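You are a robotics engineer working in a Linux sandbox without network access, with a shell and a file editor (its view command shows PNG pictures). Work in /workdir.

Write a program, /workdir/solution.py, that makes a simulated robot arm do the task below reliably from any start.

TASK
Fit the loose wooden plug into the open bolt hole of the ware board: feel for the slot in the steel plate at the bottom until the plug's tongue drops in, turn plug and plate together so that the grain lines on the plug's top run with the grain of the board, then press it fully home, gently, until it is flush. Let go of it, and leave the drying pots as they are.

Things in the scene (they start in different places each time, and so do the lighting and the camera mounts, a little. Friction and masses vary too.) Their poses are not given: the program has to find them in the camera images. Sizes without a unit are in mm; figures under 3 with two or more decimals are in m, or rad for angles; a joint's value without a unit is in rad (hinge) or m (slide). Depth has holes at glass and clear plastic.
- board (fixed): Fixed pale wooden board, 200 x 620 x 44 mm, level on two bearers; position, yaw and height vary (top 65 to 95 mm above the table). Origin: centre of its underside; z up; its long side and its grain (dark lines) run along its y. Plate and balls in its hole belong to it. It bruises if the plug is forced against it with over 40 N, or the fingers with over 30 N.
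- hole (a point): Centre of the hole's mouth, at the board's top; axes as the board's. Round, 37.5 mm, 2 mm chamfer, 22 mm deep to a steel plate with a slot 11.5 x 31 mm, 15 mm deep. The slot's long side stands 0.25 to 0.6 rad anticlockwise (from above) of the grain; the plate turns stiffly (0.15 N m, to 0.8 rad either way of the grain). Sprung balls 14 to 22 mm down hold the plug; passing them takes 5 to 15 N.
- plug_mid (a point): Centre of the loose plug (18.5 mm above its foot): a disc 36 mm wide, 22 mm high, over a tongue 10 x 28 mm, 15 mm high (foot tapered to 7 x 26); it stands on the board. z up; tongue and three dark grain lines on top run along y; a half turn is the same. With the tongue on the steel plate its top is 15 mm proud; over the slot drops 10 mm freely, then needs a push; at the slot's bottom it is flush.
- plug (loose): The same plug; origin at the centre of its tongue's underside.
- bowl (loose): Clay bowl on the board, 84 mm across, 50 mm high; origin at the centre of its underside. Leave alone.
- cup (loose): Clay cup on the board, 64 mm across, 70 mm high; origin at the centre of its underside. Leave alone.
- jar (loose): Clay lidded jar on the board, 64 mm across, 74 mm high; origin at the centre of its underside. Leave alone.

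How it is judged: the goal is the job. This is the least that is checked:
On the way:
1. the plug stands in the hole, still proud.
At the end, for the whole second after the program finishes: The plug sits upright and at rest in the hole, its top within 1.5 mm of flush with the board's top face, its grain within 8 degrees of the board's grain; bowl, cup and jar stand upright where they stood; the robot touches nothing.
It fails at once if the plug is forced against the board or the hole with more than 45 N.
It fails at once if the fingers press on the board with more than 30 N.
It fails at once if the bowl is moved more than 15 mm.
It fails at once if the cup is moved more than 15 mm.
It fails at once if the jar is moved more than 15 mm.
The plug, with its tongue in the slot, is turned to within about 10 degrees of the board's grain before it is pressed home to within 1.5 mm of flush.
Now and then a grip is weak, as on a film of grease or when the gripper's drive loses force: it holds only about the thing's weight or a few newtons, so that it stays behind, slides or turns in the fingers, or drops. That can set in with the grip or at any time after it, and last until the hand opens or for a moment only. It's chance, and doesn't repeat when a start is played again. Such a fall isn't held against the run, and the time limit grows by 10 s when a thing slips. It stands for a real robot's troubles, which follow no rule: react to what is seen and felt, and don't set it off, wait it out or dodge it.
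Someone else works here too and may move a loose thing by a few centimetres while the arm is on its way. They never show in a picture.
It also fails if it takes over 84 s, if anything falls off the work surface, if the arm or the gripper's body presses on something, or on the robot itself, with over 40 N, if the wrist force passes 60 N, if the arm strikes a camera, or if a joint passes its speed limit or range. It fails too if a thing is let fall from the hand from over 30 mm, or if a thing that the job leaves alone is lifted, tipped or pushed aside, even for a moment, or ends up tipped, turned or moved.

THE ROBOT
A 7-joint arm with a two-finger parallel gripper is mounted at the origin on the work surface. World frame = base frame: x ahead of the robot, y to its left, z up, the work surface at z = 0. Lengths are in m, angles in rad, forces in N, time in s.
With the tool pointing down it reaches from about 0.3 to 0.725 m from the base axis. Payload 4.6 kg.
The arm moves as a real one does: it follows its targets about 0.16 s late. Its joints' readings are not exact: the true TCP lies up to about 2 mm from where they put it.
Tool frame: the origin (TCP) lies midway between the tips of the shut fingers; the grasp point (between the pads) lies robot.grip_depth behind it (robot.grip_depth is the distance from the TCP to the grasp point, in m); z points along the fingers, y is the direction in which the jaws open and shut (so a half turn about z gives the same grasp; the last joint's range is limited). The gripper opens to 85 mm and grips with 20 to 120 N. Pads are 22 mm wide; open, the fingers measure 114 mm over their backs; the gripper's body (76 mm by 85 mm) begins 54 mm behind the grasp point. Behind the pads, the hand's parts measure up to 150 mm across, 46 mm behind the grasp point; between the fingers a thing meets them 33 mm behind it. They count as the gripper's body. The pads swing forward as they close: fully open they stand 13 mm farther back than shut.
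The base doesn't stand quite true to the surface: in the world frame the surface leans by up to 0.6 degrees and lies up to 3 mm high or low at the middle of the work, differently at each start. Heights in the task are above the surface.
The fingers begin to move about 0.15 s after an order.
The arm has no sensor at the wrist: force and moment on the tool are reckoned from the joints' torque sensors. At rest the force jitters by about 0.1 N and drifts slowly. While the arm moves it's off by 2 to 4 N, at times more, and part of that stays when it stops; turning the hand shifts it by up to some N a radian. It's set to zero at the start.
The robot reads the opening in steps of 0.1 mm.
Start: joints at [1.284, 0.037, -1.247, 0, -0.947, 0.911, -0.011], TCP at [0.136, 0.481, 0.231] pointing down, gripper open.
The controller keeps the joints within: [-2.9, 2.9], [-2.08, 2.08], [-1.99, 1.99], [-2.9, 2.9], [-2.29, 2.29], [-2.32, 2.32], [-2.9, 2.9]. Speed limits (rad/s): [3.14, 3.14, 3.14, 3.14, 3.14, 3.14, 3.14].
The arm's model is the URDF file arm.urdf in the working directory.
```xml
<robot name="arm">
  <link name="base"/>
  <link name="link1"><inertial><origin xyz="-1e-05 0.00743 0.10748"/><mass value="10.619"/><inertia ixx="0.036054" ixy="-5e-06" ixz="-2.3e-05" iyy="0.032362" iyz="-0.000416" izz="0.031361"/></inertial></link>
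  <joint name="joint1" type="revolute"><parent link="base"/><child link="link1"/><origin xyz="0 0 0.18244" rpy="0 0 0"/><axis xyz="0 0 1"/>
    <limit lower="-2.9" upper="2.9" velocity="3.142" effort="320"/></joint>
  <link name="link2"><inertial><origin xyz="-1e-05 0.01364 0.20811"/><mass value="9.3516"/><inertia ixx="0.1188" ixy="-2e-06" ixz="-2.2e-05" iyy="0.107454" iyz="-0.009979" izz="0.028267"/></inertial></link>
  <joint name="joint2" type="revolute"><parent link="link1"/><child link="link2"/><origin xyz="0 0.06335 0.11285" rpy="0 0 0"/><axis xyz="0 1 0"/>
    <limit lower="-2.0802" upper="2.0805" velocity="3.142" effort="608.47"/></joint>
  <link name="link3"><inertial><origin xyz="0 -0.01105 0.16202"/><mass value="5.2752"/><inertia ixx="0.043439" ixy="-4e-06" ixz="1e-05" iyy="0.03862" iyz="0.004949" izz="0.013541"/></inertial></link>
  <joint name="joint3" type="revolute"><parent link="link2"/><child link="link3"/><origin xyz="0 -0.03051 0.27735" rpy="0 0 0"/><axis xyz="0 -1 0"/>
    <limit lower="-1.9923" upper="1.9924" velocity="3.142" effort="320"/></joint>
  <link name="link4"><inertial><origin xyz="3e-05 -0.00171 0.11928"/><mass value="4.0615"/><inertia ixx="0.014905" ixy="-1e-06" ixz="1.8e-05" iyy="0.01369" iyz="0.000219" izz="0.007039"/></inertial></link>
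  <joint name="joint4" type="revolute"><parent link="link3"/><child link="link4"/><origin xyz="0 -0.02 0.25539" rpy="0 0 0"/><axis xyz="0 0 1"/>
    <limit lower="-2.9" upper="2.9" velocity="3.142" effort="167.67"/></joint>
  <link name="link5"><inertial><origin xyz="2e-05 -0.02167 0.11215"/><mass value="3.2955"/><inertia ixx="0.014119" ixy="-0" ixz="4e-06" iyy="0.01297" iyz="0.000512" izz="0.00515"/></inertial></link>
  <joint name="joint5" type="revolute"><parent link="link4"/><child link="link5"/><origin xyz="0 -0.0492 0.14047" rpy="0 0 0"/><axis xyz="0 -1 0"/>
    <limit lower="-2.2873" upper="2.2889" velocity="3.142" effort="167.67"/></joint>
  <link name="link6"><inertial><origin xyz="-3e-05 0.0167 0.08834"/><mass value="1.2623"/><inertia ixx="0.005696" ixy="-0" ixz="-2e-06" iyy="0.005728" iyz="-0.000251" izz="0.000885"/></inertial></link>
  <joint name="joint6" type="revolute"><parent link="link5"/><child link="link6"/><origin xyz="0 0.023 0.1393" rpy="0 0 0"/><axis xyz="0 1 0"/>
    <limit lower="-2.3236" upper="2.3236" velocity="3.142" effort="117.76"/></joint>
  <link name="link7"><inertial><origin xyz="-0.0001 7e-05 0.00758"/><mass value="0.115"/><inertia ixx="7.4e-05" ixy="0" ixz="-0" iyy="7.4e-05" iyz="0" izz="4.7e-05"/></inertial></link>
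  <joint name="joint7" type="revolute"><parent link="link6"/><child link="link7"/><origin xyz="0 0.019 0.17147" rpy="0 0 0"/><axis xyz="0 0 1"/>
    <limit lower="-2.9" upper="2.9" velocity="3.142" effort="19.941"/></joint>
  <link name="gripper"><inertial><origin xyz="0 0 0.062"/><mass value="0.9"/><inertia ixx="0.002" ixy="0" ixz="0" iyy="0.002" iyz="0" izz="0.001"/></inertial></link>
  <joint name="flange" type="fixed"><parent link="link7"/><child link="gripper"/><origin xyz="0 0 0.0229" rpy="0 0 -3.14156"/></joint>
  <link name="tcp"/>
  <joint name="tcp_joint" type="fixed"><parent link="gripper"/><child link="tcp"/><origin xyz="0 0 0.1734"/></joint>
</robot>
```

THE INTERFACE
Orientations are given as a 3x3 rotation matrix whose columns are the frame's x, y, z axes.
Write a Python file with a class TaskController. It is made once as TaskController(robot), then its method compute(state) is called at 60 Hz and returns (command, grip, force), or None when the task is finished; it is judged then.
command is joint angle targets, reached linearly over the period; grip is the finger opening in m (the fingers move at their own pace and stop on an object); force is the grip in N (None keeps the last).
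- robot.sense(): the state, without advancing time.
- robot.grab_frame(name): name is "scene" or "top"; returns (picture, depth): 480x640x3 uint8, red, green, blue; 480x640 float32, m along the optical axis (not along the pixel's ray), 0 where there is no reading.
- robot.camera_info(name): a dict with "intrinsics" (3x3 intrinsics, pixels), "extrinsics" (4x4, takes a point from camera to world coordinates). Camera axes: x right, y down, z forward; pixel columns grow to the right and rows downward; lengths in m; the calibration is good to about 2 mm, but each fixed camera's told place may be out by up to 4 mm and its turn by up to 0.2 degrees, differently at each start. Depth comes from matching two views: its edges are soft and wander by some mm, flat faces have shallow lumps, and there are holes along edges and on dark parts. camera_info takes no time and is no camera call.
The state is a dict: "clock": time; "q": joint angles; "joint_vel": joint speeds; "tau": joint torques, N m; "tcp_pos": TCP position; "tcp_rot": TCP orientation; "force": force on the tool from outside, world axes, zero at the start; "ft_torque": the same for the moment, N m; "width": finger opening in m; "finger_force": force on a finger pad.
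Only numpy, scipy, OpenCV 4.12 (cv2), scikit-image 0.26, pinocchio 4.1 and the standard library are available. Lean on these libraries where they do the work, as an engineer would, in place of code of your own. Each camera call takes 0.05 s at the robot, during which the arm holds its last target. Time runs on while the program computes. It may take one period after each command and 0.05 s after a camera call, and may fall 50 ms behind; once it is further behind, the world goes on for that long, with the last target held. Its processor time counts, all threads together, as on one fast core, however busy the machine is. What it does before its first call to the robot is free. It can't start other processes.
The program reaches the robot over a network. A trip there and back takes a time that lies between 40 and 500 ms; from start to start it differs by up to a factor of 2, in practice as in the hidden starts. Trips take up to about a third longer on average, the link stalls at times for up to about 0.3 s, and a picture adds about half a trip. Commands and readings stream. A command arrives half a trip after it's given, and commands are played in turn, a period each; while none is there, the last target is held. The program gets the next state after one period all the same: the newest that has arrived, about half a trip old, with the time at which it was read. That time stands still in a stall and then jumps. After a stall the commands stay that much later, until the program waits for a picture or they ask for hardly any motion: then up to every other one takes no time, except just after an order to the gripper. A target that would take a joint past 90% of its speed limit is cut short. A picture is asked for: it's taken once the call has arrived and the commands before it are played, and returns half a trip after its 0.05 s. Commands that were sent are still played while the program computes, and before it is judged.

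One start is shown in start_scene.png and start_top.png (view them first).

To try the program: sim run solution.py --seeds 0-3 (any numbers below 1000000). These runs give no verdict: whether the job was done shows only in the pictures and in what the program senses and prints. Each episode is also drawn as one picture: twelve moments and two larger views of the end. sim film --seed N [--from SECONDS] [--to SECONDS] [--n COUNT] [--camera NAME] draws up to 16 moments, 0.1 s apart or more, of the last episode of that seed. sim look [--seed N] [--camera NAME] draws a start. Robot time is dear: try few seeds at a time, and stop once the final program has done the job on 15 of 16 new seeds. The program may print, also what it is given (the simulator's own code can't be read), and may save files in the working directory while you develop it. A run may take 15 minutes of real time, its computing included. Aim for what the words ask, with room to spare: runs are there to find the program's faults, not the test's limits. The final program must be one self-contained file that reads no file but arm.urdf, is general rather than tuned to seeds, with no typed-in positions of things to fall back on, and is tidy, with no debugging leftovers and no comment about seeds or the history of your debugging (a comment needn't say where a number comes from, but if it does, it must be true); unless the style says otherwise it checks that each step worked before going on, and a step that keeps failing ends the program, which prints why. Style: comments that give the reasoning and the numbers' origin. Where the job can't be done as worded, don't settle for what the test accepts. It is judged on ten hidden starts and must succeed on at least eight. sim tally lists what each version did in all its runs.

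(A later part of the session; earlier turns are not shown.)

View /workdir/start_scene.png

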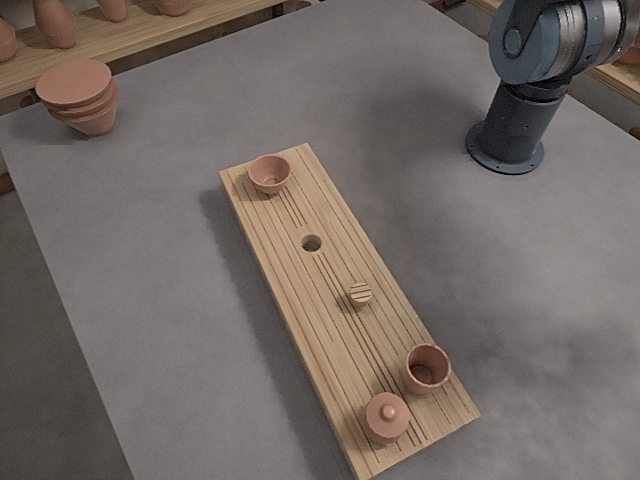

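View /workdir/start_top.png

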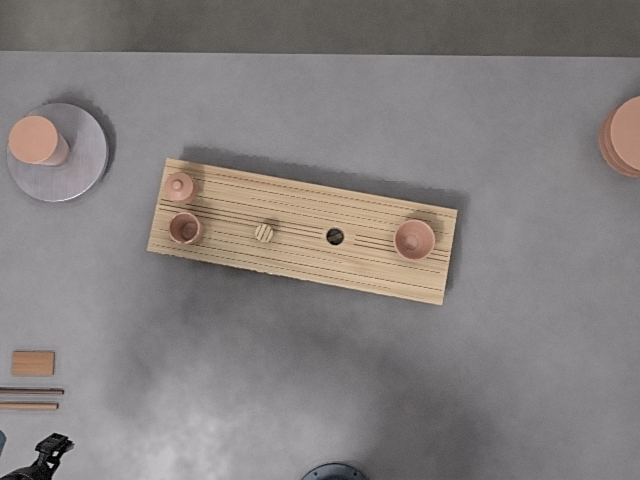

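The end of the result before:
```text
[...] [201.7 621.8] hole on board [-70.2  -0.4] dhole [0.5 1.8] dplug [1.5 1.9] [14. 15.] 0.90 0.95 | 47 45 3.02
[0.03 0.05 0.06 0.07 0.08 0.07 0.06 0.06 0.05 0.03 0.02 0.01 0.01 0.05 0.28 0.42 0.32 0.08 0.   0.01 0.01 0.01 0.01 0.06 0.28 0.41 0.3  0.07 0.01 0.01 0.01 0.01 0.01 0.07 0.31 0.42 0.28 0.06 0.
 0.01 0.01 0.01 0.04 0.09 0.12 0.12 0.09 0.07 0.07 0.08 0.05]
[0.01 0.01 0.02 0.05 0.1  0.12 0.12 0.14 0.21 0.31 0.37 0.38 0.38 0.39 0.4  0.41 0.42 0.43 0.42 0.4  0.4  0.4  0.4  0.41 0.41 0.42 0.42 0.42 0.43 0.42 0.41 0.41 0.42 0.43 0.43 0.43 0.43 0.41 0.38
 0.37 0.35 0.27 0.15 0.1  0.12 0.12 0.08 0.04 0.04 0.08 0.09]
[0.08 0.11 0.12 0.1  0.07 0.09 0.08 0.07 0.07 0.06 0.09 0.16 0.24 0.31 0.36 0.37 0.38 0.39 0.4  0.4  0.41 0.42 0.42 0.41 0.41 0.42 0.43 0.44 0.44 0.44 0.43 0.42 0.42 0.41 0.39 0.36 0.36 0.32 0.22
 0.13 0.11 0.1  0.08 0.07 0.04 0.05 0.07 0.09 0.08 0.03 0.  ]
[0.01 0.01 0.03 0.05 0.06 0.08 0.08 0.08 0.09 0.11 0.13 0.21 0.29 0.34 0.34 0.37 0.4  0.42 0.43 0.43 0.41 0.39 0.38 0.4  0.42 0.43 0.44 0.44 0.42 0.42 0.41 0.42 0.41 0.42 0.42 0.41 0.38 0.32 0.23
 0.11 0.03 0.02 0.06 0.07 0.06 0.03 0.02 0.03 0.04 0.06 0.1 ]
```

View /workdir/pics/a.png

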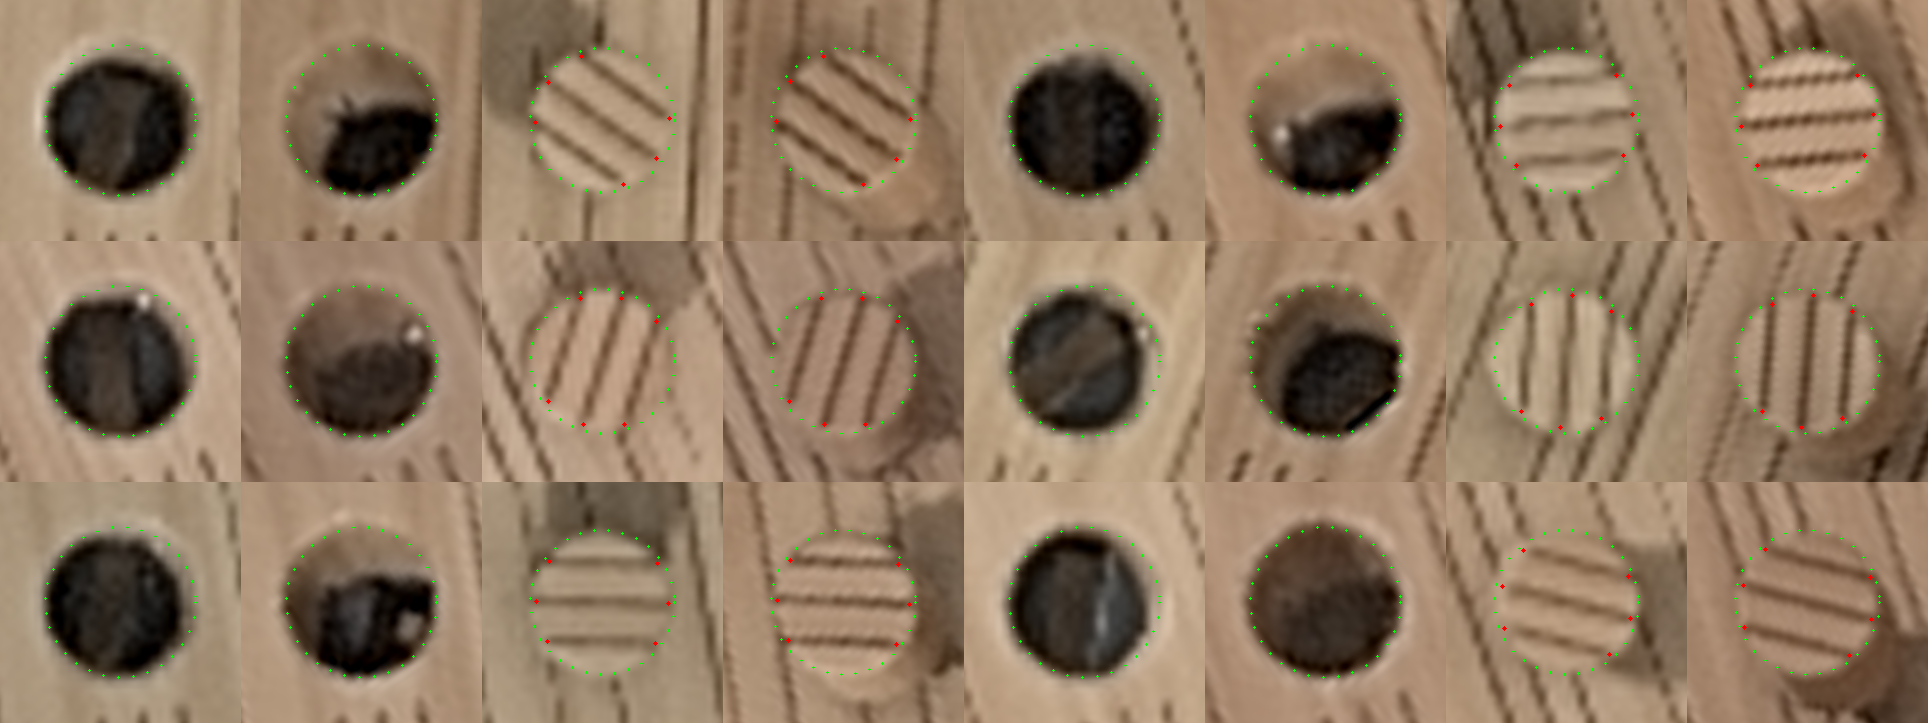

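```bash
cd /workdir; cat > solution.py <<'E'
"""Fit the wooden plug into the ware board, grain with grain, and press it flush.

The hole forgives 2.75 mm (clearance and chamfer), but cameras and arm may
disagree by twice that. So heights are taken from one touch on the board, and
the plug is measured in the hand by the same camera that measured the hole,
which cancels that camera's error.

The job is a loop: let go, look where the plug is, do the next thing it needs.
A slip at any stage therefore just leads to another round.

Steps are generators that yield once per control period. Units: m, rad, N, s.
"""
from collections import deque, namedtuple

import cv2
import numpy as np
import pinocchio as pin
from scipy import ndimage

cv2.setNumThreads(1)  # the processor time of all threads counts

MM = 1e-3
DT = 1 / 60

# The things, from the task's description.
BOARD_SIZE = np.array([200, 620]) * MM
BOARD_TOP_RANGE = (55 * MM, 105 * MM)  # 65 to 95, widened by the cameras' error
HOLE_RADIUS = 18.75 * MM
CHAMFER = 2 * MM
PLUG_RADIUS = 18 * MM
PLUG_HEIGHT = 37 * MM
PROUD_ON_RIM = 22 * MM
PROUD_ON_PLATE = 15 * MM
PROUD_ON_BALLS = 5 * MM
SLOT_MIDDLE = 0.425  # the slot stands 0.25 to 0.6 anticlockwise of the grain
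SLOT_SWEEP = 0.2  # that range's half width and a little more
BACKLASH = 1.5 / 28  # tongue 10 wide and 28 long in a slot 11.5 wide
# The plug's grain lines as (offset, half length), measured in the pictures.
GRAIN_LINES = ((-10 * MM, 13.5 * MM), (0.0, 16.5 * MM), (10 * MM, 13.5 * MM))

# The hand.
OPEN = 85 * MM
GRIP_FORCE = 40.0  # turning the plate takes 8 N of friction at the plug's rim
PAD_SWING = 1.1 * MM  # pads on the plug stand this far behind the TCP (13 mm arc)
BITE = 7 * MM  # of the plug's side; shallow, so the tongue gets 6 mm into the slot
LOWEST = 0.6 * MM  # TCP above the board while the plug is held in the hole
WRIST_RANGE = 2.75  # the last joint's 2.9, less a margin

# Against the board the arm measures about 19 N per mm that its target is ahead
# of it. Bounding that lead bounds the force, however late the readings come.
LEAD_FEEL = 0.4 * MM
LEAD_LOWER = 0.9 * MM
LEAD_PRESS = 1.2 * MM  # about 23 N: the balls take up to 15, the board bears 40
CONTACT = 6.0  # clear of the 2 to 4 N error of the force while moving

GOOD_MATCH = 0.7  # a clear view of the plug's top correlates at about 0.9
GRAIN_TOLERANCE = np.radians(4)  # half of what is allowed
FLUSH_TOLERANCE = 0.75 * MM  # likewise
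ROUNDS = 8  # an untroubled job takes three

Plug = namedtuple("Plug", "xy yaw height")  # height: of its top above the board


class Failure(Exception):
    """The job cannot go on."""


class Setback(Exception):
    """A step went wrong, but can be tried again after letting go."""


def unit(angle):
    return np.array([np.cos(angle), np.sin(angle)])


def turned(angle):
    return np.column_stack([unit(angle), unit(angle + np.pi / 2)])


def half_turns_off(angle):
    """The angle less whole half turns, which change neither plug nor grasp."""
    return (angle + np.pi / 2) % np.pi - np.pi / 2


def heading(rotation):
    return np.arctan2(rotation[1, 0], rotation[0, 0])


# ---------------------------------------------------------------- seeing

def grid(half, step):
    ticks = np.arange(-round(half / step), round(half / step) + 1) * step
    return np.meshgrid(ticks, ticks)


def best_match(patch, template, step, method, mask=None):
    """Score of the template's best place, and its shift from the patch's middle."""
    scores = np.nan_to_num(cv2.matchTemplate(patch, template, method, mask=mask), posinf=0, neginf=0)
    _, score, _, place = cv2.minMaxLoc(scores)
    return score, (np.array(place) - (len(scores) - 1) / 2) * step


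def largest_blob(mask, name):
    labels, count = ndimage.label(mask)
    if not count:
        raise Failure(f"the {name} is not in the picture")
    return labels == 1 + np.bincount(labels.ravel())[1:].argmax()


def grain_template(yaw, step):
    """The plug's top as dark ink on nothing, and the mask of its disc."""
    x, y = grid(PLUG_RADIUS, step)
    along, across = x * np.cos(yaw) + y * np.sin(yaw), y * np.cos(yaw) - x * np.sin(yaw)
    ink = sum(np.exp(-0.5 * ((across - offset) / MM) ** 2)
              / (1 + np.exp((np.abs(along) - half_length) / (0.6 * MM)))
              for offset, half_length in GRAIN_LINES)
    return ink.astype(np.float32), (np.hypot(x, y) <= PLUG_RADIUS).astype(np.float32)


class Camera:
    """One camera. All it reports is in its own, slightly wrong, idea of the world,
    with heights measured from the board's top as this camera sees it."""

    def __init__(self, robot, name):
        self.robot, self.name = robot, name
        info = robot.camera_info(name)
        self.origin = info["extrinsics"][:3, 3]
        self.to_pixel = info["intrinsics"] @ info["extrinsics"][:3, :3].T
        pixels = np.dstack([*np.meshgrid(np.arange(640), np.arange(480)), np.ones((480, 640))])
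        self.rays = cv2.transform(pixels, np.linalg.inv(self.to_pixel))
        self.plane = self.grey = self.points = None

    def grab(self):
        picture, depth = self.robot.grab_frame(self.name)
        self.grey = cv2.cvtColor(picture, cv2.COLOR_RGB2GRAY).astype(np.float32)
        self.points = self.origin + self.rays * np.where(depth > 0, depth, np.nan)[..., None]

    def level(self, x, y):
        return self.plane[0] * x + self.plane[1] * y + self.plane[2]

    def heights(self):
        return self.points[..., 2] - self.level(self.points[..., 0], self.points[..., 1])

    def fit_plane(self, mask):
        """Fit the board's top to the masked pixels, leaving out what stands on it."""
        x, y, z = self.points[mask][::4].T
        self.plane = np.array([0, 0, np.median(z)])
        for band in (8 * MM, 6 * MM, 6 * MM):
            flat = np.abs(z - self.level(x, y)) < band
            terms = np.array([x[flat], y[flat], np.ones(flat.sum())])
            self.plane = np.linalg.solve(np.einsum("in,jn", terms, terms), np.einsum("in,n", terms, z[flat]))

    def azimuth(self, xy):
        """Direction from a place on the board towards the camera."""
        return np.arctan2(*(self.origin[:2] - xy)[::-1])

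    def parallax(self, xy):
        """How far a point over xy seems to shift for each metre it is higher than assumed."""
        return (xy - self.origin[:2]) / (self.origin[2] - self.level(*xy))

    def rectify(self, centre, height, half, step):
        """The picture of a square at that height, as if seen from straight above."""
        x, y = grid(half, step)
        x, y = x + centre[0], y + centre[1]
        pixels = cv2.transform(np.dstack([x, y, self.level(x, y) + height]) - self.origin, self.to_pixel)
        return cv2.remap(self.grey, (pixels[..., :2] / pixels[..., 2:]).astype(np.float32), None, cv2.INTER_CUBIC)

    def fit_hole(self, guess):
        """The hole's centre, from the half of its rim nearer the camera. Only there
        does the dark plate meet the rim; on the far side the pale wall lies between."""
        step = 0.25 * MM
        x, y = grid(HOLE_RADIUS + 3 * MM, step)
        outward = (np.hypot(x, y) - HOLE_RADIUS) / MM
        arc = (np.cos(np.arctan2(y, x) - self.azimuth(guess)) > 0) & (np.abs(outward) < 3)
        edge = arc * outward * np.exp(-0.5 * outward ** 2)
        edge[arc] -= edge[arc].mean()
        patch = self.rectify(guess, -CHAMFER, HOLE_RADIUS + 18 * MM, step)
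        score, shift = best_match(patch, (edge / np.abs(edge).sum()).astype(np.float32), step, cv2.TM_CCORR)
        if score < 0.1 * np.median(patch):  # a true rim gives about 0.3 of the wood's brightness
            raise Failure(f"the {self.name} camera shows no rim where the hole should be")
        return guess + shift

    def fit_plug(self, guess, height, reach):
        """The plug whose top is at that height within reach of guess, or None.
        Depth edges wander by some mm, so the three grain lines are matched instead."""
        xy, yaws = guess, np.radians(np.arange(0, 180, 6))
        for step, reach in ((1 * MM, reach), (0.25 * MM, 2 * MM)):
            # Thin dark lines in the logarithm look the same in light and in shadow.
            patch = np.log(np.maximum(self.rectify(xy, height, PLUG_RADIUS + reach, step), 10))
            brush = cv2.getStructuringElement(cv2.MORPH_ELLIPSE, (2 * round(2.5 * MM / step) + 1,) * 2)
            ink = np.minimum(cv2.morphologyEx(patch, cv2.MORPH_BLACKHAT, brush), 0.5)
            fits = []
            for yaw in yaws:
                template, disc = grain_template(yaw, step)
                fits.append((*best_match(ink, template, step, cv2.TM_CCOEFF_NORMED, disc), yaw))
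            score, shift, yaw = max(fits, key=lambda fit: fit[0])
            xy, yaws = xy + shift, yaw + np.radians(np.arange(-4, 5))
        self.score = score
        return Plug(xy, yaw, height) if score > GOOD_MATCH else None


class Board:
    """The board, its hole and the plug on it, in the scene camera's coordinates.
    That camera sees between the fingers; the top camera's view ends when the arm arrives."""

    def __init__(self, top, scene):
        self.scene = scene
        top.grab()
        scene.grab()
        z = top.points[..., 2]
        slab = largest_blob((z > BOARD_TOP_RANGE[0]) & (z < BOARD_TOP_RANGE[1]), "board")
        top.fit_plane(slab)
        face = ndimage.binary_opening(slab & (np.abs(top.heights()) < 8 * MM))
        centre, size, angle = cv2.minAreaRect(top.points[face][:, :2].astype(np.float32))
        if np.abs(np.sort(size) - BOARD_SIZE).max() > 25 * MM:
            raise Failure(f"what should be the board measures {np.round(size, 3)} m")
        self.centre = np.array(centre)
        self.grain = np.radians(angle) + (np.pi / 2 if size[0] < size[1] else 0)
        scene.fit_plane(self.within(scene, 15 * MM))

        dip = largest_blob(self.within(top, 20 * MM) & (top.heights() < -10 * MM), "hole")
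        hole_from_top = top.fit_hole(np.median(top.points[dip][:, :2], axis=0))
        self.hole = scene.fit_hole(hole_from_top)

        # Until the hand has measured better, the truth is taken as midway between the cameras.
        self.bias = (self.hole - hole_from_top) / 2  # scene camera's x, y less the arm's
        self.plane = (top.plane + scene.plane) / 2  # in the arm's coordinates

    def within(self, camera, margin):
        """Pixels that show something over the board, at least margin from its edges."""
        x, y = np.moveaxis(camera.points[..., :2] - self.centre, -1, 0)
        c, s = unit(self.grain)
        half = BOARD_SIZE / 2 - margin
        return (np.abs(y * c - x * s) < half[0]) & (np.abs(x * c + y * s) < half[1])

    def z(self, xy):
        """The board's top in the arm's coordinates."""
        return self.plane @ [*xy, 1]

    def plug_in_hole(self):
        """The plug if it is in the hole. It can only be on the hole's axis then,
        so its seeming shift along the line of sight tells its height."""
        assumed = 10 * MM
        plug = self.scene.fit_plug(self.hole, assumed, 12 * MM)
        if plug is None:
            return None
        parallax, shift = self.scene.parallax(self.hole), plug.xy - self.hole
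        rise = shift @ parallax / (parallax @ parallax)
        if np.linalg.norm(shift - rise * parallax) > 4 * MM or assumed + rise > PROUD_ON_RIM + 5 * MM:
            return None
        return Plug(plug.xy - rise * parallax, plug.yaw, assumed + rise)

    def plug_on_board(self):
        """The plug if it stands on the board: a lump of its size with its grain on top."""
        heights = self.scene.heights()
        labels, _ = ndimage.label(self.within(self.scene, 0) & (heights > 20 * MM))
        for label, box in enumerate(ndimage.find_objects(labels), 1):
            lump = labels[box] == label
            xy, height = self.scene.points[box][lump][:, :2], heights[box][lump]
            crown = np.abs(height - PLUG_HEIGHT) < 6 * MM
            # The plug covers about 350 pixels; the pots are at least 64 mm across.
            if crown.sum() > 100 and np.ptp(xy, axis=0).max() < 58 * MM:
                plug = self.scene.fit_plug(np.median(xy[crown], axis=0), PLUG_HEIGHT, 8 * MM)
                if plug is not None:
                    return plug
        return None


# ---------------------------------------------------------------- moving

class Arm:
    """Targets for a tool that points straight down: position, yaw of its x axis, opening."""

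    def __init__(self):
        self.model = pin.buildModelFromUrdf("arm.urdf")
        self.data = self.model.createData()
        self.tcp = self.model.getFrameId("tcp")
        self.state = self.q = self.pos = self.yaw = None
        self.opening = OPEN
        self.holding = False
        self.forces = deque(maxlen=12)
        self.zero = np.zeros(3)

    def read(self, state):
        self.state = state
        self.forces.append(state["force"])
        if self.q is None:
            self.q, self.pos, self.yaw = state["q"].copy(), state["tcp_pos"].copy(), heading(state["tcp_rot"])

    def joint_targets(self):
        """Newton steps from the last targets; the smallest change keeps the arm's posture."""
        c, s = unit(self.yaw)
        rotation = np.array([[c, s, 0], [s, -c, 0], [0, 0, -1]])
        for _ in range(2):
            jacobian = pin.computeFrameJacobian(self.model, self.data, self.q, self.tcp, pin.LOCAL_WORLD_ALIGNED)
            pose = pin.updateFramePlacement(self.model, self.data, self.tcp)
            error = np.r_[self.pos - pose.translation, pin.log3(rotation @ pose.rotation.T)]
            self.q = self.q + jacobian.T @ np.linalg.solve(jacobian @ jacobian.T + 1e-6 * np.eye(6), error)
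        return self.q

    @property
    def z(self):
        return self.state["tcp_pos"][2]

    @property
    def force(self):
        return np.mean(list(self.forces)[-3:], axis=0) - self.zero

    def tare(self):
        """Every move leaves an error in the force, so it is zeroed before each contact."""
        yield from self.wait(self.forces.maxlen * DT)
        self.zero = np.mean(self.forces, axis=0)

    @staticmethod
    def yaw_range(xy):
        """With the tool down, the last joint stands at the base's angle less the yaw."""
        return np.arctan2(xy[1], xy[0]) + np.array([-WRIST_RANGE, WRIST_RANGE])

    def nearest_yaw(self, yaw, xy, room=0.0):
        """The yaw or a half turn of it: the nearest that leaves the wrist room to turn."""
        low, high = self.yaw_range(xy)
        options = [y for y in yaw + np.pi * np.arange(-3, 4) if low + room <= y <= high - room]
        return min(options, key=lambda y: abs(y - self.yaw))

    def tick(self):
        """Let one period pass, minding the grip if there is one."""
        yield
        if self.holding and self.state["width"] < 2 * PLUG_RADIUS - 6 * MM:
            raise Setback("the plug has left the fingers")

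    def wait(self, seconds):
        for _ in range(round(seconds / DT)):
            yield from self.tick()

    def wait_for(self, condition, seconds):
        """Wait until the condition holds, or for that long; returns whether it does."""
        deadline = self.state["clock"] + seconds
        while not condition() and self.state["clock"] < deadline:
            yield from self.tick()
        return condition()

    def move(self, xy=None, z=None, yaw=None, speed=0.15, turn_rate=1.3):
        """A straight minimum-jerk move. The speeds are means; the peaks are 1.9 times them."""
        start = np.r_[self.pos, self.yaw]
        goal = np.r_[self.pos[:2] if xy is None else xy, self.pos[2] if z is None else z,
                     self.yaw if yaw is None else yaw]
        distance, angle = np.linalg.norm(goal[:3] - start[:3]), abs(goal[3] - start[3])
        # The square roots keep short moves' accelerations down.
        seconds = max(distance / speed, angle / turn_rate, 3 * distance ** 0.5, 0.9 * angle ** 0.5, DT)
        for u in np.linspace(0, 1, round(seconds / DT) + 1)[1:]:
            pose = start + (goal - start) * u ** 3 * (10 - 15 * u + 6 * u * u)
            self.pos, self.yaw = pose[:3], pose[3]
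            yield from self.tick()

    def settle(self):
        """Wait until the arm has caught up with its target."""
        def there():
            return (np.linalg.norm(self.state["tcp_pos"] - self.pos) < 0.3 * MM
                    and abs(half_turns_off(heading(self.state["tcp_rot"]) - self.yaw)) < 0.01)
        yield from self.wait_for(there, 1.5)

    def set_opening(self, opening):
        self.opening = opening
        if not (yield from self.wait_for(lambda: abs(self.state["width"] - opening) < 1 * MM, 2.5)):
            raise Setback("the fingers did not reach their opening")

    def slide_fingers(self, opening):
        """Move the fingers at a quarter of their own pace: the plug's foot is narrow."""
        for self.opening in np.linspace(self.opening, opening, round(abs(opening - self.opening) / (0.04 * DT)) + 1):
            yield from self.tick()

    def grasp(self):
        self.opening = 2 * PLUG_RADIUS + 14 * MM  # clears a plug that is 7 mm off centre
        yield from self.wait(0.25)
        yield from self.slide_fingers(2 * PLUG_RADIUS - 6 * MM)
        self.opening = 0.0
        yield from self.wait_for(lambda: self.state["finger_force"] > 0.4 * GRIP_FORCE, 1.0)
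        yield from self.wait(0.3)
        if abs(self.state["width"] - 2 * PLUG_RADIUS) > 4 * MM:
            raise Setback(f"the fingers closed to {self.state['width'] / MM:.1f} mm, which is not the plug")
        self.holding = True

    def release(self):
        self.holding = False
        self.opening = self.state["width"]
        yield from self.slide_fingers(self.opening + 8 * MM)
        yield from self.set_opening(OPEN)

    def lean_down(self, z, lead):
        """One period of descent towards z, with the target at most lead below the arm."""
        self.pos[2] = max(z, self.z - lead, self.pos[2] - 5 * MM * DT)

    def give_way(self):
        """One period of yielding to sideways force beyond its error, so the hole guides the plug."""
        side = self.force[:2]
        size = np.linalg.norm(side)
        if size > 3.0:
            self.pos[:2] += side / size * min((size - 3.0) * 0.2 * MM, 1.5 * MM) * DT

    def lower(self, z, lead, stop_force=np.inf, yielding=False):
        """Descend to z. Returns False if the force or a standstill stopped the arm short."""
        mark, since = self.z, self.state["clock"]
        while self.z > z + 0.2 * MM:
            if self.z < mark - 0.1 * MM:
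                mark, since = self.z, self.state["clock"]
            if self.force[2] > stop_force or self.state["clock"] > since + 1.0:
                return False
            self.lean_down(z, lead)
            if yielding:
                self.give_way()
            yield from self.tick()
        return True


# ---------------------------------------------------------------- the job

class TaskController:
    def __init__(self, robot):
        self.arm = Arm()
        self.top, self.scene = Camera(robot, "top"), Camera(robot, "scene")
        self.board = None
        self.offset = np.zeros(2)  # of the held plug's axis from the TCP, in the hand's yaw frame
        self.twist = 0.0  # the held plug's yaw less the hand's
        self.steps = self.job()

    def compute(self, state):
        self.arm.read(state)
        try:
            next(self.steps)
        except StopIteration:
            return None
        except (Failure, Setback) as reason:
            self.say(f"giving up: {reason}")
            return None
        return self.arm.joint_targets(), float(self.arm.opening), GRIP_FORCE

    def say(self, text):
        print(f"{self.arm.state['clock']:5.1f} s  {text}")

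    def job(self):
        self.board = Board(self.top, self.scene)
        plug = self.board.plug_on_board()
        if plug is None:
            raise Failure("no plug stands on the board")
        yield from self.touch_board()
        yield from self.hover(plug.xy, PLUG_HEIGHT)
        pressed = False
        for _ in range(ROUNDS):
            plug = yield from self.find_plug()
            skew = half_turns_off(plug.yaw - self.board.grain)
            self.say(f"plug's top {plug.height / MM:.1f} mm up, {np.degrees(skew):.1f} degrees off the grain")
            if pressed:
                if plug.height > PROUD_ON_BALLS / 2 or abs(skew) > 2 * GRAIN_TOLERANCE:
                    raise Failure("the plug was pressed home but does not look flush and in line")
                self.say("done")
                return
            try:
                if plug.height > (PROUD_ON_RIM + PROUD_ON_PLATE) / 2:
                    yield from self.pick_up(plug)
                    yield from self.enter_hole()
                    yield from self.seat_and_turn()
                elif plug.height > (PROUD_ON_PLATE + PROUD_ON_BALLS) / 2 or abs(skew) > GRAIN_TOLERANCE:
                    yield from self.grip_in_hole(plug)
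                    yield from self.seat_and_turn()
                else:
                    yield from self.press_home(plug)
                    pressed = True
            except Setback as reason:
                self.say(reason)
                yield from self.set_down()
            yield from self.withdraw()
        raise Failure(f"the plug is not home after {ROUNDS} rounds")

    # -- looking

    def viewing_yaw(self, xy):
        """With the jaws across the line of sight the camera sees between them."""
        return self.arm.nearest_yaw(self.scene.azimuth(xy), xy)

    def hover(self, seen_xy, height):
        """Wait with open jaws over a top of that height, leaving it in view."""
        xy = seen_xy - self.board.bias
        z = self.board.z(xy) + max(height, PLUG_HEIGHT) + 30 * MM
        yield from self.arm.move(z=max(z, self.arm.pos[2]))
        self.arm.opening = OPEN
        yield from self.arm.move(xy, z, self.viewing_yaw(xy))

    def withdraw(self):
        if self.arm.opening == 0 and self.arm.state["width"] < 2 * MM:
            self.arm.holding = False
        else:
            yield from self.arm.release()
        yield from self.hover(self.arm.pos[:2] + self.board.bias, 0)

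    def look(self):
        yield from self.arm.settle()
        self.scene.grab()

    def find_plug(self):
        arm, board = self.arm, self.board
        for _ in range(2):
            yield from self.look()
            plug = board.plug_in_hole() or board.plug_on_board()
            if plug is not None:
                return plug
            # The hand may hide it: draw back, up and away from the camera.
            xy = board.hole - 80 * MM * unit(self.scene.azimuth(board.hole))
            yield from arm.move(z=board.z(xy) + 120 * MM)
            yield from arm.move(xy)
        raise Failure("the plug is neither in the hole nor upright on the board")

    def see_held_plug(self):
        """The held plug's place in the picture less the TCP's, and its yaw less the hand's."""
        arm, board = self.arm, self.board
        yield from self.look()
        height = arm.pos[2] - board.z(arm.pos[:2]) + PAD_SWING + BITE
        plug = self.scene.fit_plug(self.plug_axis() + board.bias, height, 10 * MM)
        if plug is None:
            raise Setback("the plug's top is not where the fingers should hold it")
        return plug.xy - arm.pos[:2], half_turns_off(plug.yaw - arm.yaw)

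    # -- where the held plug is

    def plug_axis(self):
        return self.arm.pos[:2] + turned(self.arm.yaw) @ self.offset

    def grip_z(self, xy, height):
        """The TCP's z when it holds a plug whose top is that high above the board."""
        return self.board.z(xy) + max(height - BITE - PAD_SWING, LOWEST)

    # -- steps

    def touch_board(self):
        """Feel the board's height with shut fingers, close beside the hole."""
        arm, board = self.arm, self.board
        across = unit(board.grain + np.pi / 2)
        xy = board.hole - board.bias - 40 * MM * across * np.sign(across @ board.hole)
        arm.opening = 0.0
        yield from arm.move(xy, yaw=self.viewing_yaw(xy), speed=0.28)  # level, well above the pots
        yield from arm.move(z=board.z(xy) + 9 * MM)  # cameras and arm may be 7 mm out together
        yield from arm.settle()
        yield from arm.tare()
        yield from arm.lower(board.z(xy) - 10 * MM, LEAD_LOWER, CONTACT)
        if arm.force[2] < CONTACT:
            raise Failure("the fingers did not find the board's top")
        correction = arm.z - board.z(xy)
        board.plane[2] += correction
        self.say(f"board felt {correction / MM:+.1f} mm from where it was seen")

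    def pick_up(self, plug):
        """Grip the plug across its tongue, the way it would topple, and measure it in the hand."""
        arm, board = self.arm, self.board
        xy = plug.xy - board.bias
        yield from arm.move(xy, yaw=self.viewing_yaw(xy))
        # Fully open, the pads stay above the plug's top, so a moved plug is not struck.
        yield from arm.move(z=self.grip_z(xy, plug.height))
        yield from self.look()
        again = self.scene.fit_plug(plug.xy, plug.height, 8 * MM)
        if again is None or np.linalg.norm(again.xy - plug.xy) > 3 * MM:
            raise Setback("the plug has been moved")
        yield from arm.move(yaw=arm.nearest_yaw(again.yaw, xy))
        yield from arm.settle()
        yield from arm.grasp()
        self.offset, self.twist = np.zeros(2), 0.0

        # Seen before and after a half turn of the hand, the plug's offset in the
        # fingers changes sides, while the camera's bias stays.
        yield from arm.move(z=self.grip_z(xy, PLUG_HEIGHT + 2 * MM))
        first = self.viewing_yaw(xy)
        low, high = arm.yaw_range(xy)
        second = np.clip(first - np.pi * np.sign(first - (low + high) / 2), low, high)
        sightings = []
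        for yaw in (first, second):
            yield from arm.move(yaw=yaw)
            sightings.append((yield from self.see_held_plug()))
        (seen_first, twist_first), (seen, twist) = sightings
        self.offset = np.linalg.solve(turned(second) - turned(first), seen - seen_first)
        if abs(self.offset[1]) > 1.5 * MM or abs(twist - twist_first) > GRAIN_TOLERANCE:
            raise Setback("the plug has shifted in the fingers")

        # Carried lower than the bite is deep, a plug that slips lands on its foot between the pads.
        rise = 3.5 * MM
        yield from arm.move(z=arm.pos[2] + rise)
        seen_higher, _ = yield from self.see_held_plug()
        parallax = self.scene.parallax(xy)
        if (seen - seen_higher) @ parallax / (parallax @ parallax) > 0.6 * rise:
            raise Setback("the plug did not rise with the hand")
        board.bias = seen - turned(second) @ self.offset
        self.twist = (twist_first + twist) / 2

    def enter_hole(self):
        """Carry the plug over the hole, aim it by sight and lower its disc into the mouth."""
        arm, board = self.arm, self.board
        xy = board.hole - board.bias - turned(arm.yaw) @ self.offset
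        yield from arm.move(xy, arm.pos[2] + board.z(xy) - board.z(arm.pos[:2]), speed=0.08)
        seen, twist = yield from self.see_held_plug()
        bias = seen - turned(arm.yaw) @ self.offset
        if np.linalg.norm(bias - board.bias) > 2 * MM or abs(twist - self.twist) > GRAIN_TOLERANCE:
            raise Setback("the plug has shifted in the fingers on the way")
        board.bias = bias

        axis = board.hole - board.bias
        yaw = arm.nearest_yaw(board.grain + SLOT_MIDDLE - self.twist, axis, room=0.6)
        yield from arm.move(axis - turned(yaw) @ self.offset, yaw=yaw)
        # The tongue has 4 mm of room all round; only the disc has to be felt in.
        yield from arm.move(z=self.grip_z(axis, PROUD_ON_RIM + 3 * MM), speed=0.02)
        yield from arm.settle()
        yield from arm.tare()
        if not (yield from arm.lower(self.grip_z(axis, PROUD_ON_PLATE + 2 * MM), LEAD_LOWER, yielding=True)):
            raise Setback("the plug's disc stays on the hole's rim")

    def grip_in_hole(self, plug):
        arm, board = self.arm, self.board
        xy = board.hole - board.bias
        yaw = arm.nearest_yaw(arm.yaw, xy, room=0.9)
        yield from arm.move(xy, yaw=yaw)
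        yield from arm.move(z=self.grip_z(xy, plug.height + 1 * MM))
        yield from arm.settle()
        yield from arm.tare()
        yield from arm.grasp()
        self.offset, self.twist = np.zeros(2), half_turns_off(plug.yaw - yaw)

    def turn_plug(self, skew, rate, until=lambda: False, each_period=lambda: None):
        """Turn the held plug about its own axis to that angle from the board's grain."""
        arm = self.arm
        angle = skew - half_turns_off(arm.yaw + self.twist - self.board.grain)
        for yaw in np.linspace(arm.yaw, arm.yaw + angle, round(abs(angle) / (rate * DT)) + 2)[1:]:
            if until():
                return
            arm.pos[:2], arm.yaw = self.plug_axis() - turned(yaw) @ self.offset, yaw
            arm.give_way()
            each_period()
            yield from arm.tick()

    def seat_and_turn(self):
        """Feel for the slot, sink the tongue into it, and turn plug and plate to the grain."""
        arm = self.arm
        deep = self.grip_z(arm.pos[:2], 0)
        for end in (SLOT_MIDDLE + SLOT_SWEEP, SLOT_MIDDLE - SLOT_SWEEP, SLOT_MIDDLE + SLOT_SWEEP, -SLOT_SWEEP, None):
            if (yield from arm.lower(deep, LEAD_LOWER, yielding=True)):
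                break
            if end is None:
                raise Setback("the tongue did not find the slot")
            # It stands on the plate: turn it, lightly pressed, until it drops.
            self.say("feeling for the slot")
            dropped = arm.z - 0.6 * MM
            yield from self.turn_plug(end, 0.2, until=lambda: arm.z < dropped,
                                      each_period=lambda: arm.lean_down(deep, LEAD_FEEL))
        self.say("tongue in the slot")
        # The plate trails the tongue by the backlash. Going past by that much and
        # back leaves both in line, so the plug cannot settle askew when let go.
        past = -BACKLASH * np.sign(half_turns_off(arm.yaw + self.twist - self.board.grain))
        yield from self.turn_plug(past, 0.35)
        yield from arm.settle()
        yield from self.turn_plug(0.0, 0.35)
        yield from arm.settle()

    def press_home(self, plug):
        """Push on the plug's top with shut fingers, whose tips fit well inside its disc."""
        arm, board = self.arm, self.board
        xy = board.hole - board.bias
        arm.opening = 0.0
        yield from arm.move(xy, board.z(xy) + plug.height + 20 * MM)
        yield from arm.set_opening(0.0)
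        yield from arm.move(z=board.z(xy) + max(plug.height, PROUD_ON_BALLS) + 3 * MM)
        yield from arm.settle()
        yield from arm.tare()
        yield from arm.lower(board.z(xy) - 0.9 * MM, LEAD_PRESS)
        proud = arm.z - board.z(xy)
        self.say(f"pressed with {arm.force[2]:.0f} N to {proud / MM:+.2f} mm from flush")
        if proud > FLUSH_TOLERANCE:
            raise Setback("the plug stopped short of flush")

    def set_down(self):
        """After a setback, lower a plug that may still be held until it stands."""
        arm = self.arm
        if arm.holding:
            arm.holding = False
            yield from arm.settle()
            if arm.state["width"] > 2 * PLUG_RADIUS - 6 * MM and arm.force[2] < 2 * CONTACT:
                yield from arm.tare()
                over_hole = np.linalg.norm(self.plug_axis() + self.board.bias - self.board.hole) < 6 * MM
                height = PROUD_ON_PLATE if over_hole else PLUG_HEIGHT
                yield from arm.lower(self.grip_z(arm.pos[:2], height), LEAD_LOWER, CONTACT, yielding=over_hole)
            arm.pos[2] = arm.z
E
cat > devtail.py <<'E'

# ---- dev wrapper
import pickle as _pk, time as _t
_Base=TaskController
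_fit=Camera.fit_plug
_grab=Camera.grab
_PICS=[];_FITS=[]
def _g(s):
    class R:
        def grab_frame(_,n):
            f=r.grab_frame(n);_PICS.append((n,f[0],f[1].astype(np.float32),r.sense()));return f
    r=s.robot;s.robot=R();_grab(s);s.robot=r
Camera.grab=_g
def _f(s,guess,height,reach):
    p=_fit(s,guess,height,reach);_FITS.append((len(_PICS)-1,s.name,guess,height,p,getattr(s,'score',0)) if p is None else (len(_PICS)-1,s.name,guess,height,tuple(p),getattr(s,'score',0)));return p
Camera.fit_plug=_f
class TaskController(_Base):
    def __init__(s,robot):
        super().__init__(robot);s.log=[];s.robot=robot
    def where(s):
        g=s.steps;n=[]
        while g is not None and hasattr(g,'gi_code'):
            n.append(g.gi_code.co_name);g=g.gi_yieldfrom
        return '/'.join(x for x in n if x not in('job','tick'))
    def see_held_plug(s):
        r=yield from super().see_held_plug()
        print('        held',np.round(r[0]*1e3,2),'%.1f deg'%np.degrees(r[1]),'yaw %.2f'%s.arm.yaw,'score %.2f'%getattr(s.scene,'score',0),'w %.1f ff %.1f'%(s.arm.state['width']*1e3,s.arm.state['finger_force']),'prior bias',np.round(s.board.bias*1e3,2),'off',np.round(s.offset*1e3,2))
        return r
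    def compute(s,st):
        try: out=super().compute(st)
        except Exception:
            import traceback;traceback.print_exc();print(traceback.format_exc());out=None
        a=s.arm
        s.log.append(dict(st,cmd=np.r_[a.pos,a.yaw],F=a.force,op=a.opening,tag=s.where(),bz=s.board.z(a.pos[:2]) if s.board else 0))
        if out is None:
            n='data/run_%d.pkl'%(_t.time_ns()//1000%10**10);print('log',n)
            b=s.board
            _pk.dump(dict(log=s.log,pics=_PICS,fits=_FITS,info={k:s.robot.camera_info(k) for k in('top','scene')},plane=s.scene.plane,hole=b.hole,grain=b.grain,bias=b.bias),open(n,'wb'))
        return out
E
cat > go.sh <<'E'
cat solution.py devtail.py > dev.py; sim run dev.py --seeds $1
E
cat > lg.py <<'E'
import pickle,sys,numpy as np
np.set_printoptions(precision=2,suppress=True,linewidth=200,floatmode='fixed')
d=pickle.load(open(sys.argv[1],'rb'));a,b,n=float(sys.argv[2]),float(sys.argv[3]),int(sys.argv[4])
H=d['hole']-d['bias']
for l in d['log'][::n]:
    if a<=l['clock']<=b:
        print('%.2f'%l['clock'],'xy',(l['cmd'][:2]-H)*1e3,'zc %.2f z %.2f'%((l['cmd'][2]-l['bz'])*1e3,(l['tcp_pos'][2]-l['bz'])*1e3),'yaw %.3f'%l['cmd'][3],'F',l['F'],'Tz %.2f w %.1f ff %.0f'%(l['ft_torque'][2],l['width']*1e3,l['finger_force']),l['tag'])
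E
sh go.sh 0-1
```

```text
seed 0: ran (82.98 s, 7.18 s of it while the program computed)
  peaks (forces smoothed over 0.04 s; joint_speed as a share of its limit): {'wrist_N': 20.0, 'joint_speed': 0.53}
  printed:
      9.1 s  board felt -1.3 mm from where it was seen
     11.7 s  plug's top 37.0 mm up, 39.5 degrees off the grain
     17.9 s  the plug's top is not where the fingers should hold it
     21.9 s  plug's top 37.0 mm up, -4.5 degrees off the grain
     26.6 s  the plug's top is not where the fingers should hold it
     30.8 s  plug's top 37.0 mm up, -4.5 degrees off the grain
     35.2 s  the plug's top is not where the fingers should hold it
     39.2 s  plug's top 37.0 mm up, -4.5 degrees off the grain
     43.5 s  the plug's top is not where the fingers should hold it
     47.5 s  plug's top 37.0 mm up, -4.5 degrees off the grain
     52.0 s  the plug's top is not where the fingers should hold it
     56.0 s  plug's top 37.0 mm up, -4.5 degrees off the grain
     60.4 s  the plug's top is not where the fingers should hold it
     64.5 s  plug's top 37.0 mm up, -4.5 degrees off the grain
     69.2 s  the plug's top is not where the fingers should hold it
     73.2 s  plug's top 37.0 mm up, -4.5 degrees off the grain
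     77.7 s  the plug's top is not where the fingers should hold it
     81.4 s  giving up: the plug is not home after 8 rounds
    log data/run_4403942992.pkl
seed 1: ran (48.49 s, 2.56 s of it while the program computed)
  peaks (forces smoothed over 0.04 s; joint_speed as a share of its limit): {'wrist_N': 20.43, 'joint_speed': 0.76}
  printed:
      7.5 s  board felt +3.9 mm from where it was seen
     10.1 s  plug's top 37.0 mm up, -15.4 degrees off the grain
            held [-3.63 -2.  ] 0.4 deg yaw 0.71 score 0.79 w 33.3 ff 39.7 prior bias [ 0.88 -3.  ] off [0. 0.]
            held [2.62 3.25] -0.6 deg yaw -2.43 score 0.73 w 33.3 ff 39.7 prior bias [ 0.88 -3.  ] off [0. 0.]
            held [2.5  3.13] -0.6 deg yaw -2.43 score 0.76 w 33.3 ff 39.7 prior bias [ 0.88 -3.  ] off [-4.08  0.04]
            held [2.62 4.  ] -0.6 deg yaw -2.43 score 0.74 w 33.3 ff 39.7 prior bias [-0.5   0.63] off [-4.08  0.04]
     33.6 s  tongue in the slot
     39.0 s  plug's top 3.1 mm up, 1.6 degrees off the grain
     45.1 s  pressed with 14 N to +0.06 mm from flush
     46.5 s  plug's top -0.9 mm up, -0.4 degrees off the grain
     46.5 s  done
    log data/run_4343798894.pkl
seed 0 drawn, picture: /workdir/pics/film_10_0.png
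seed 1 drawn, picture: /workdir/pics/film_10_1.png
2 run
```

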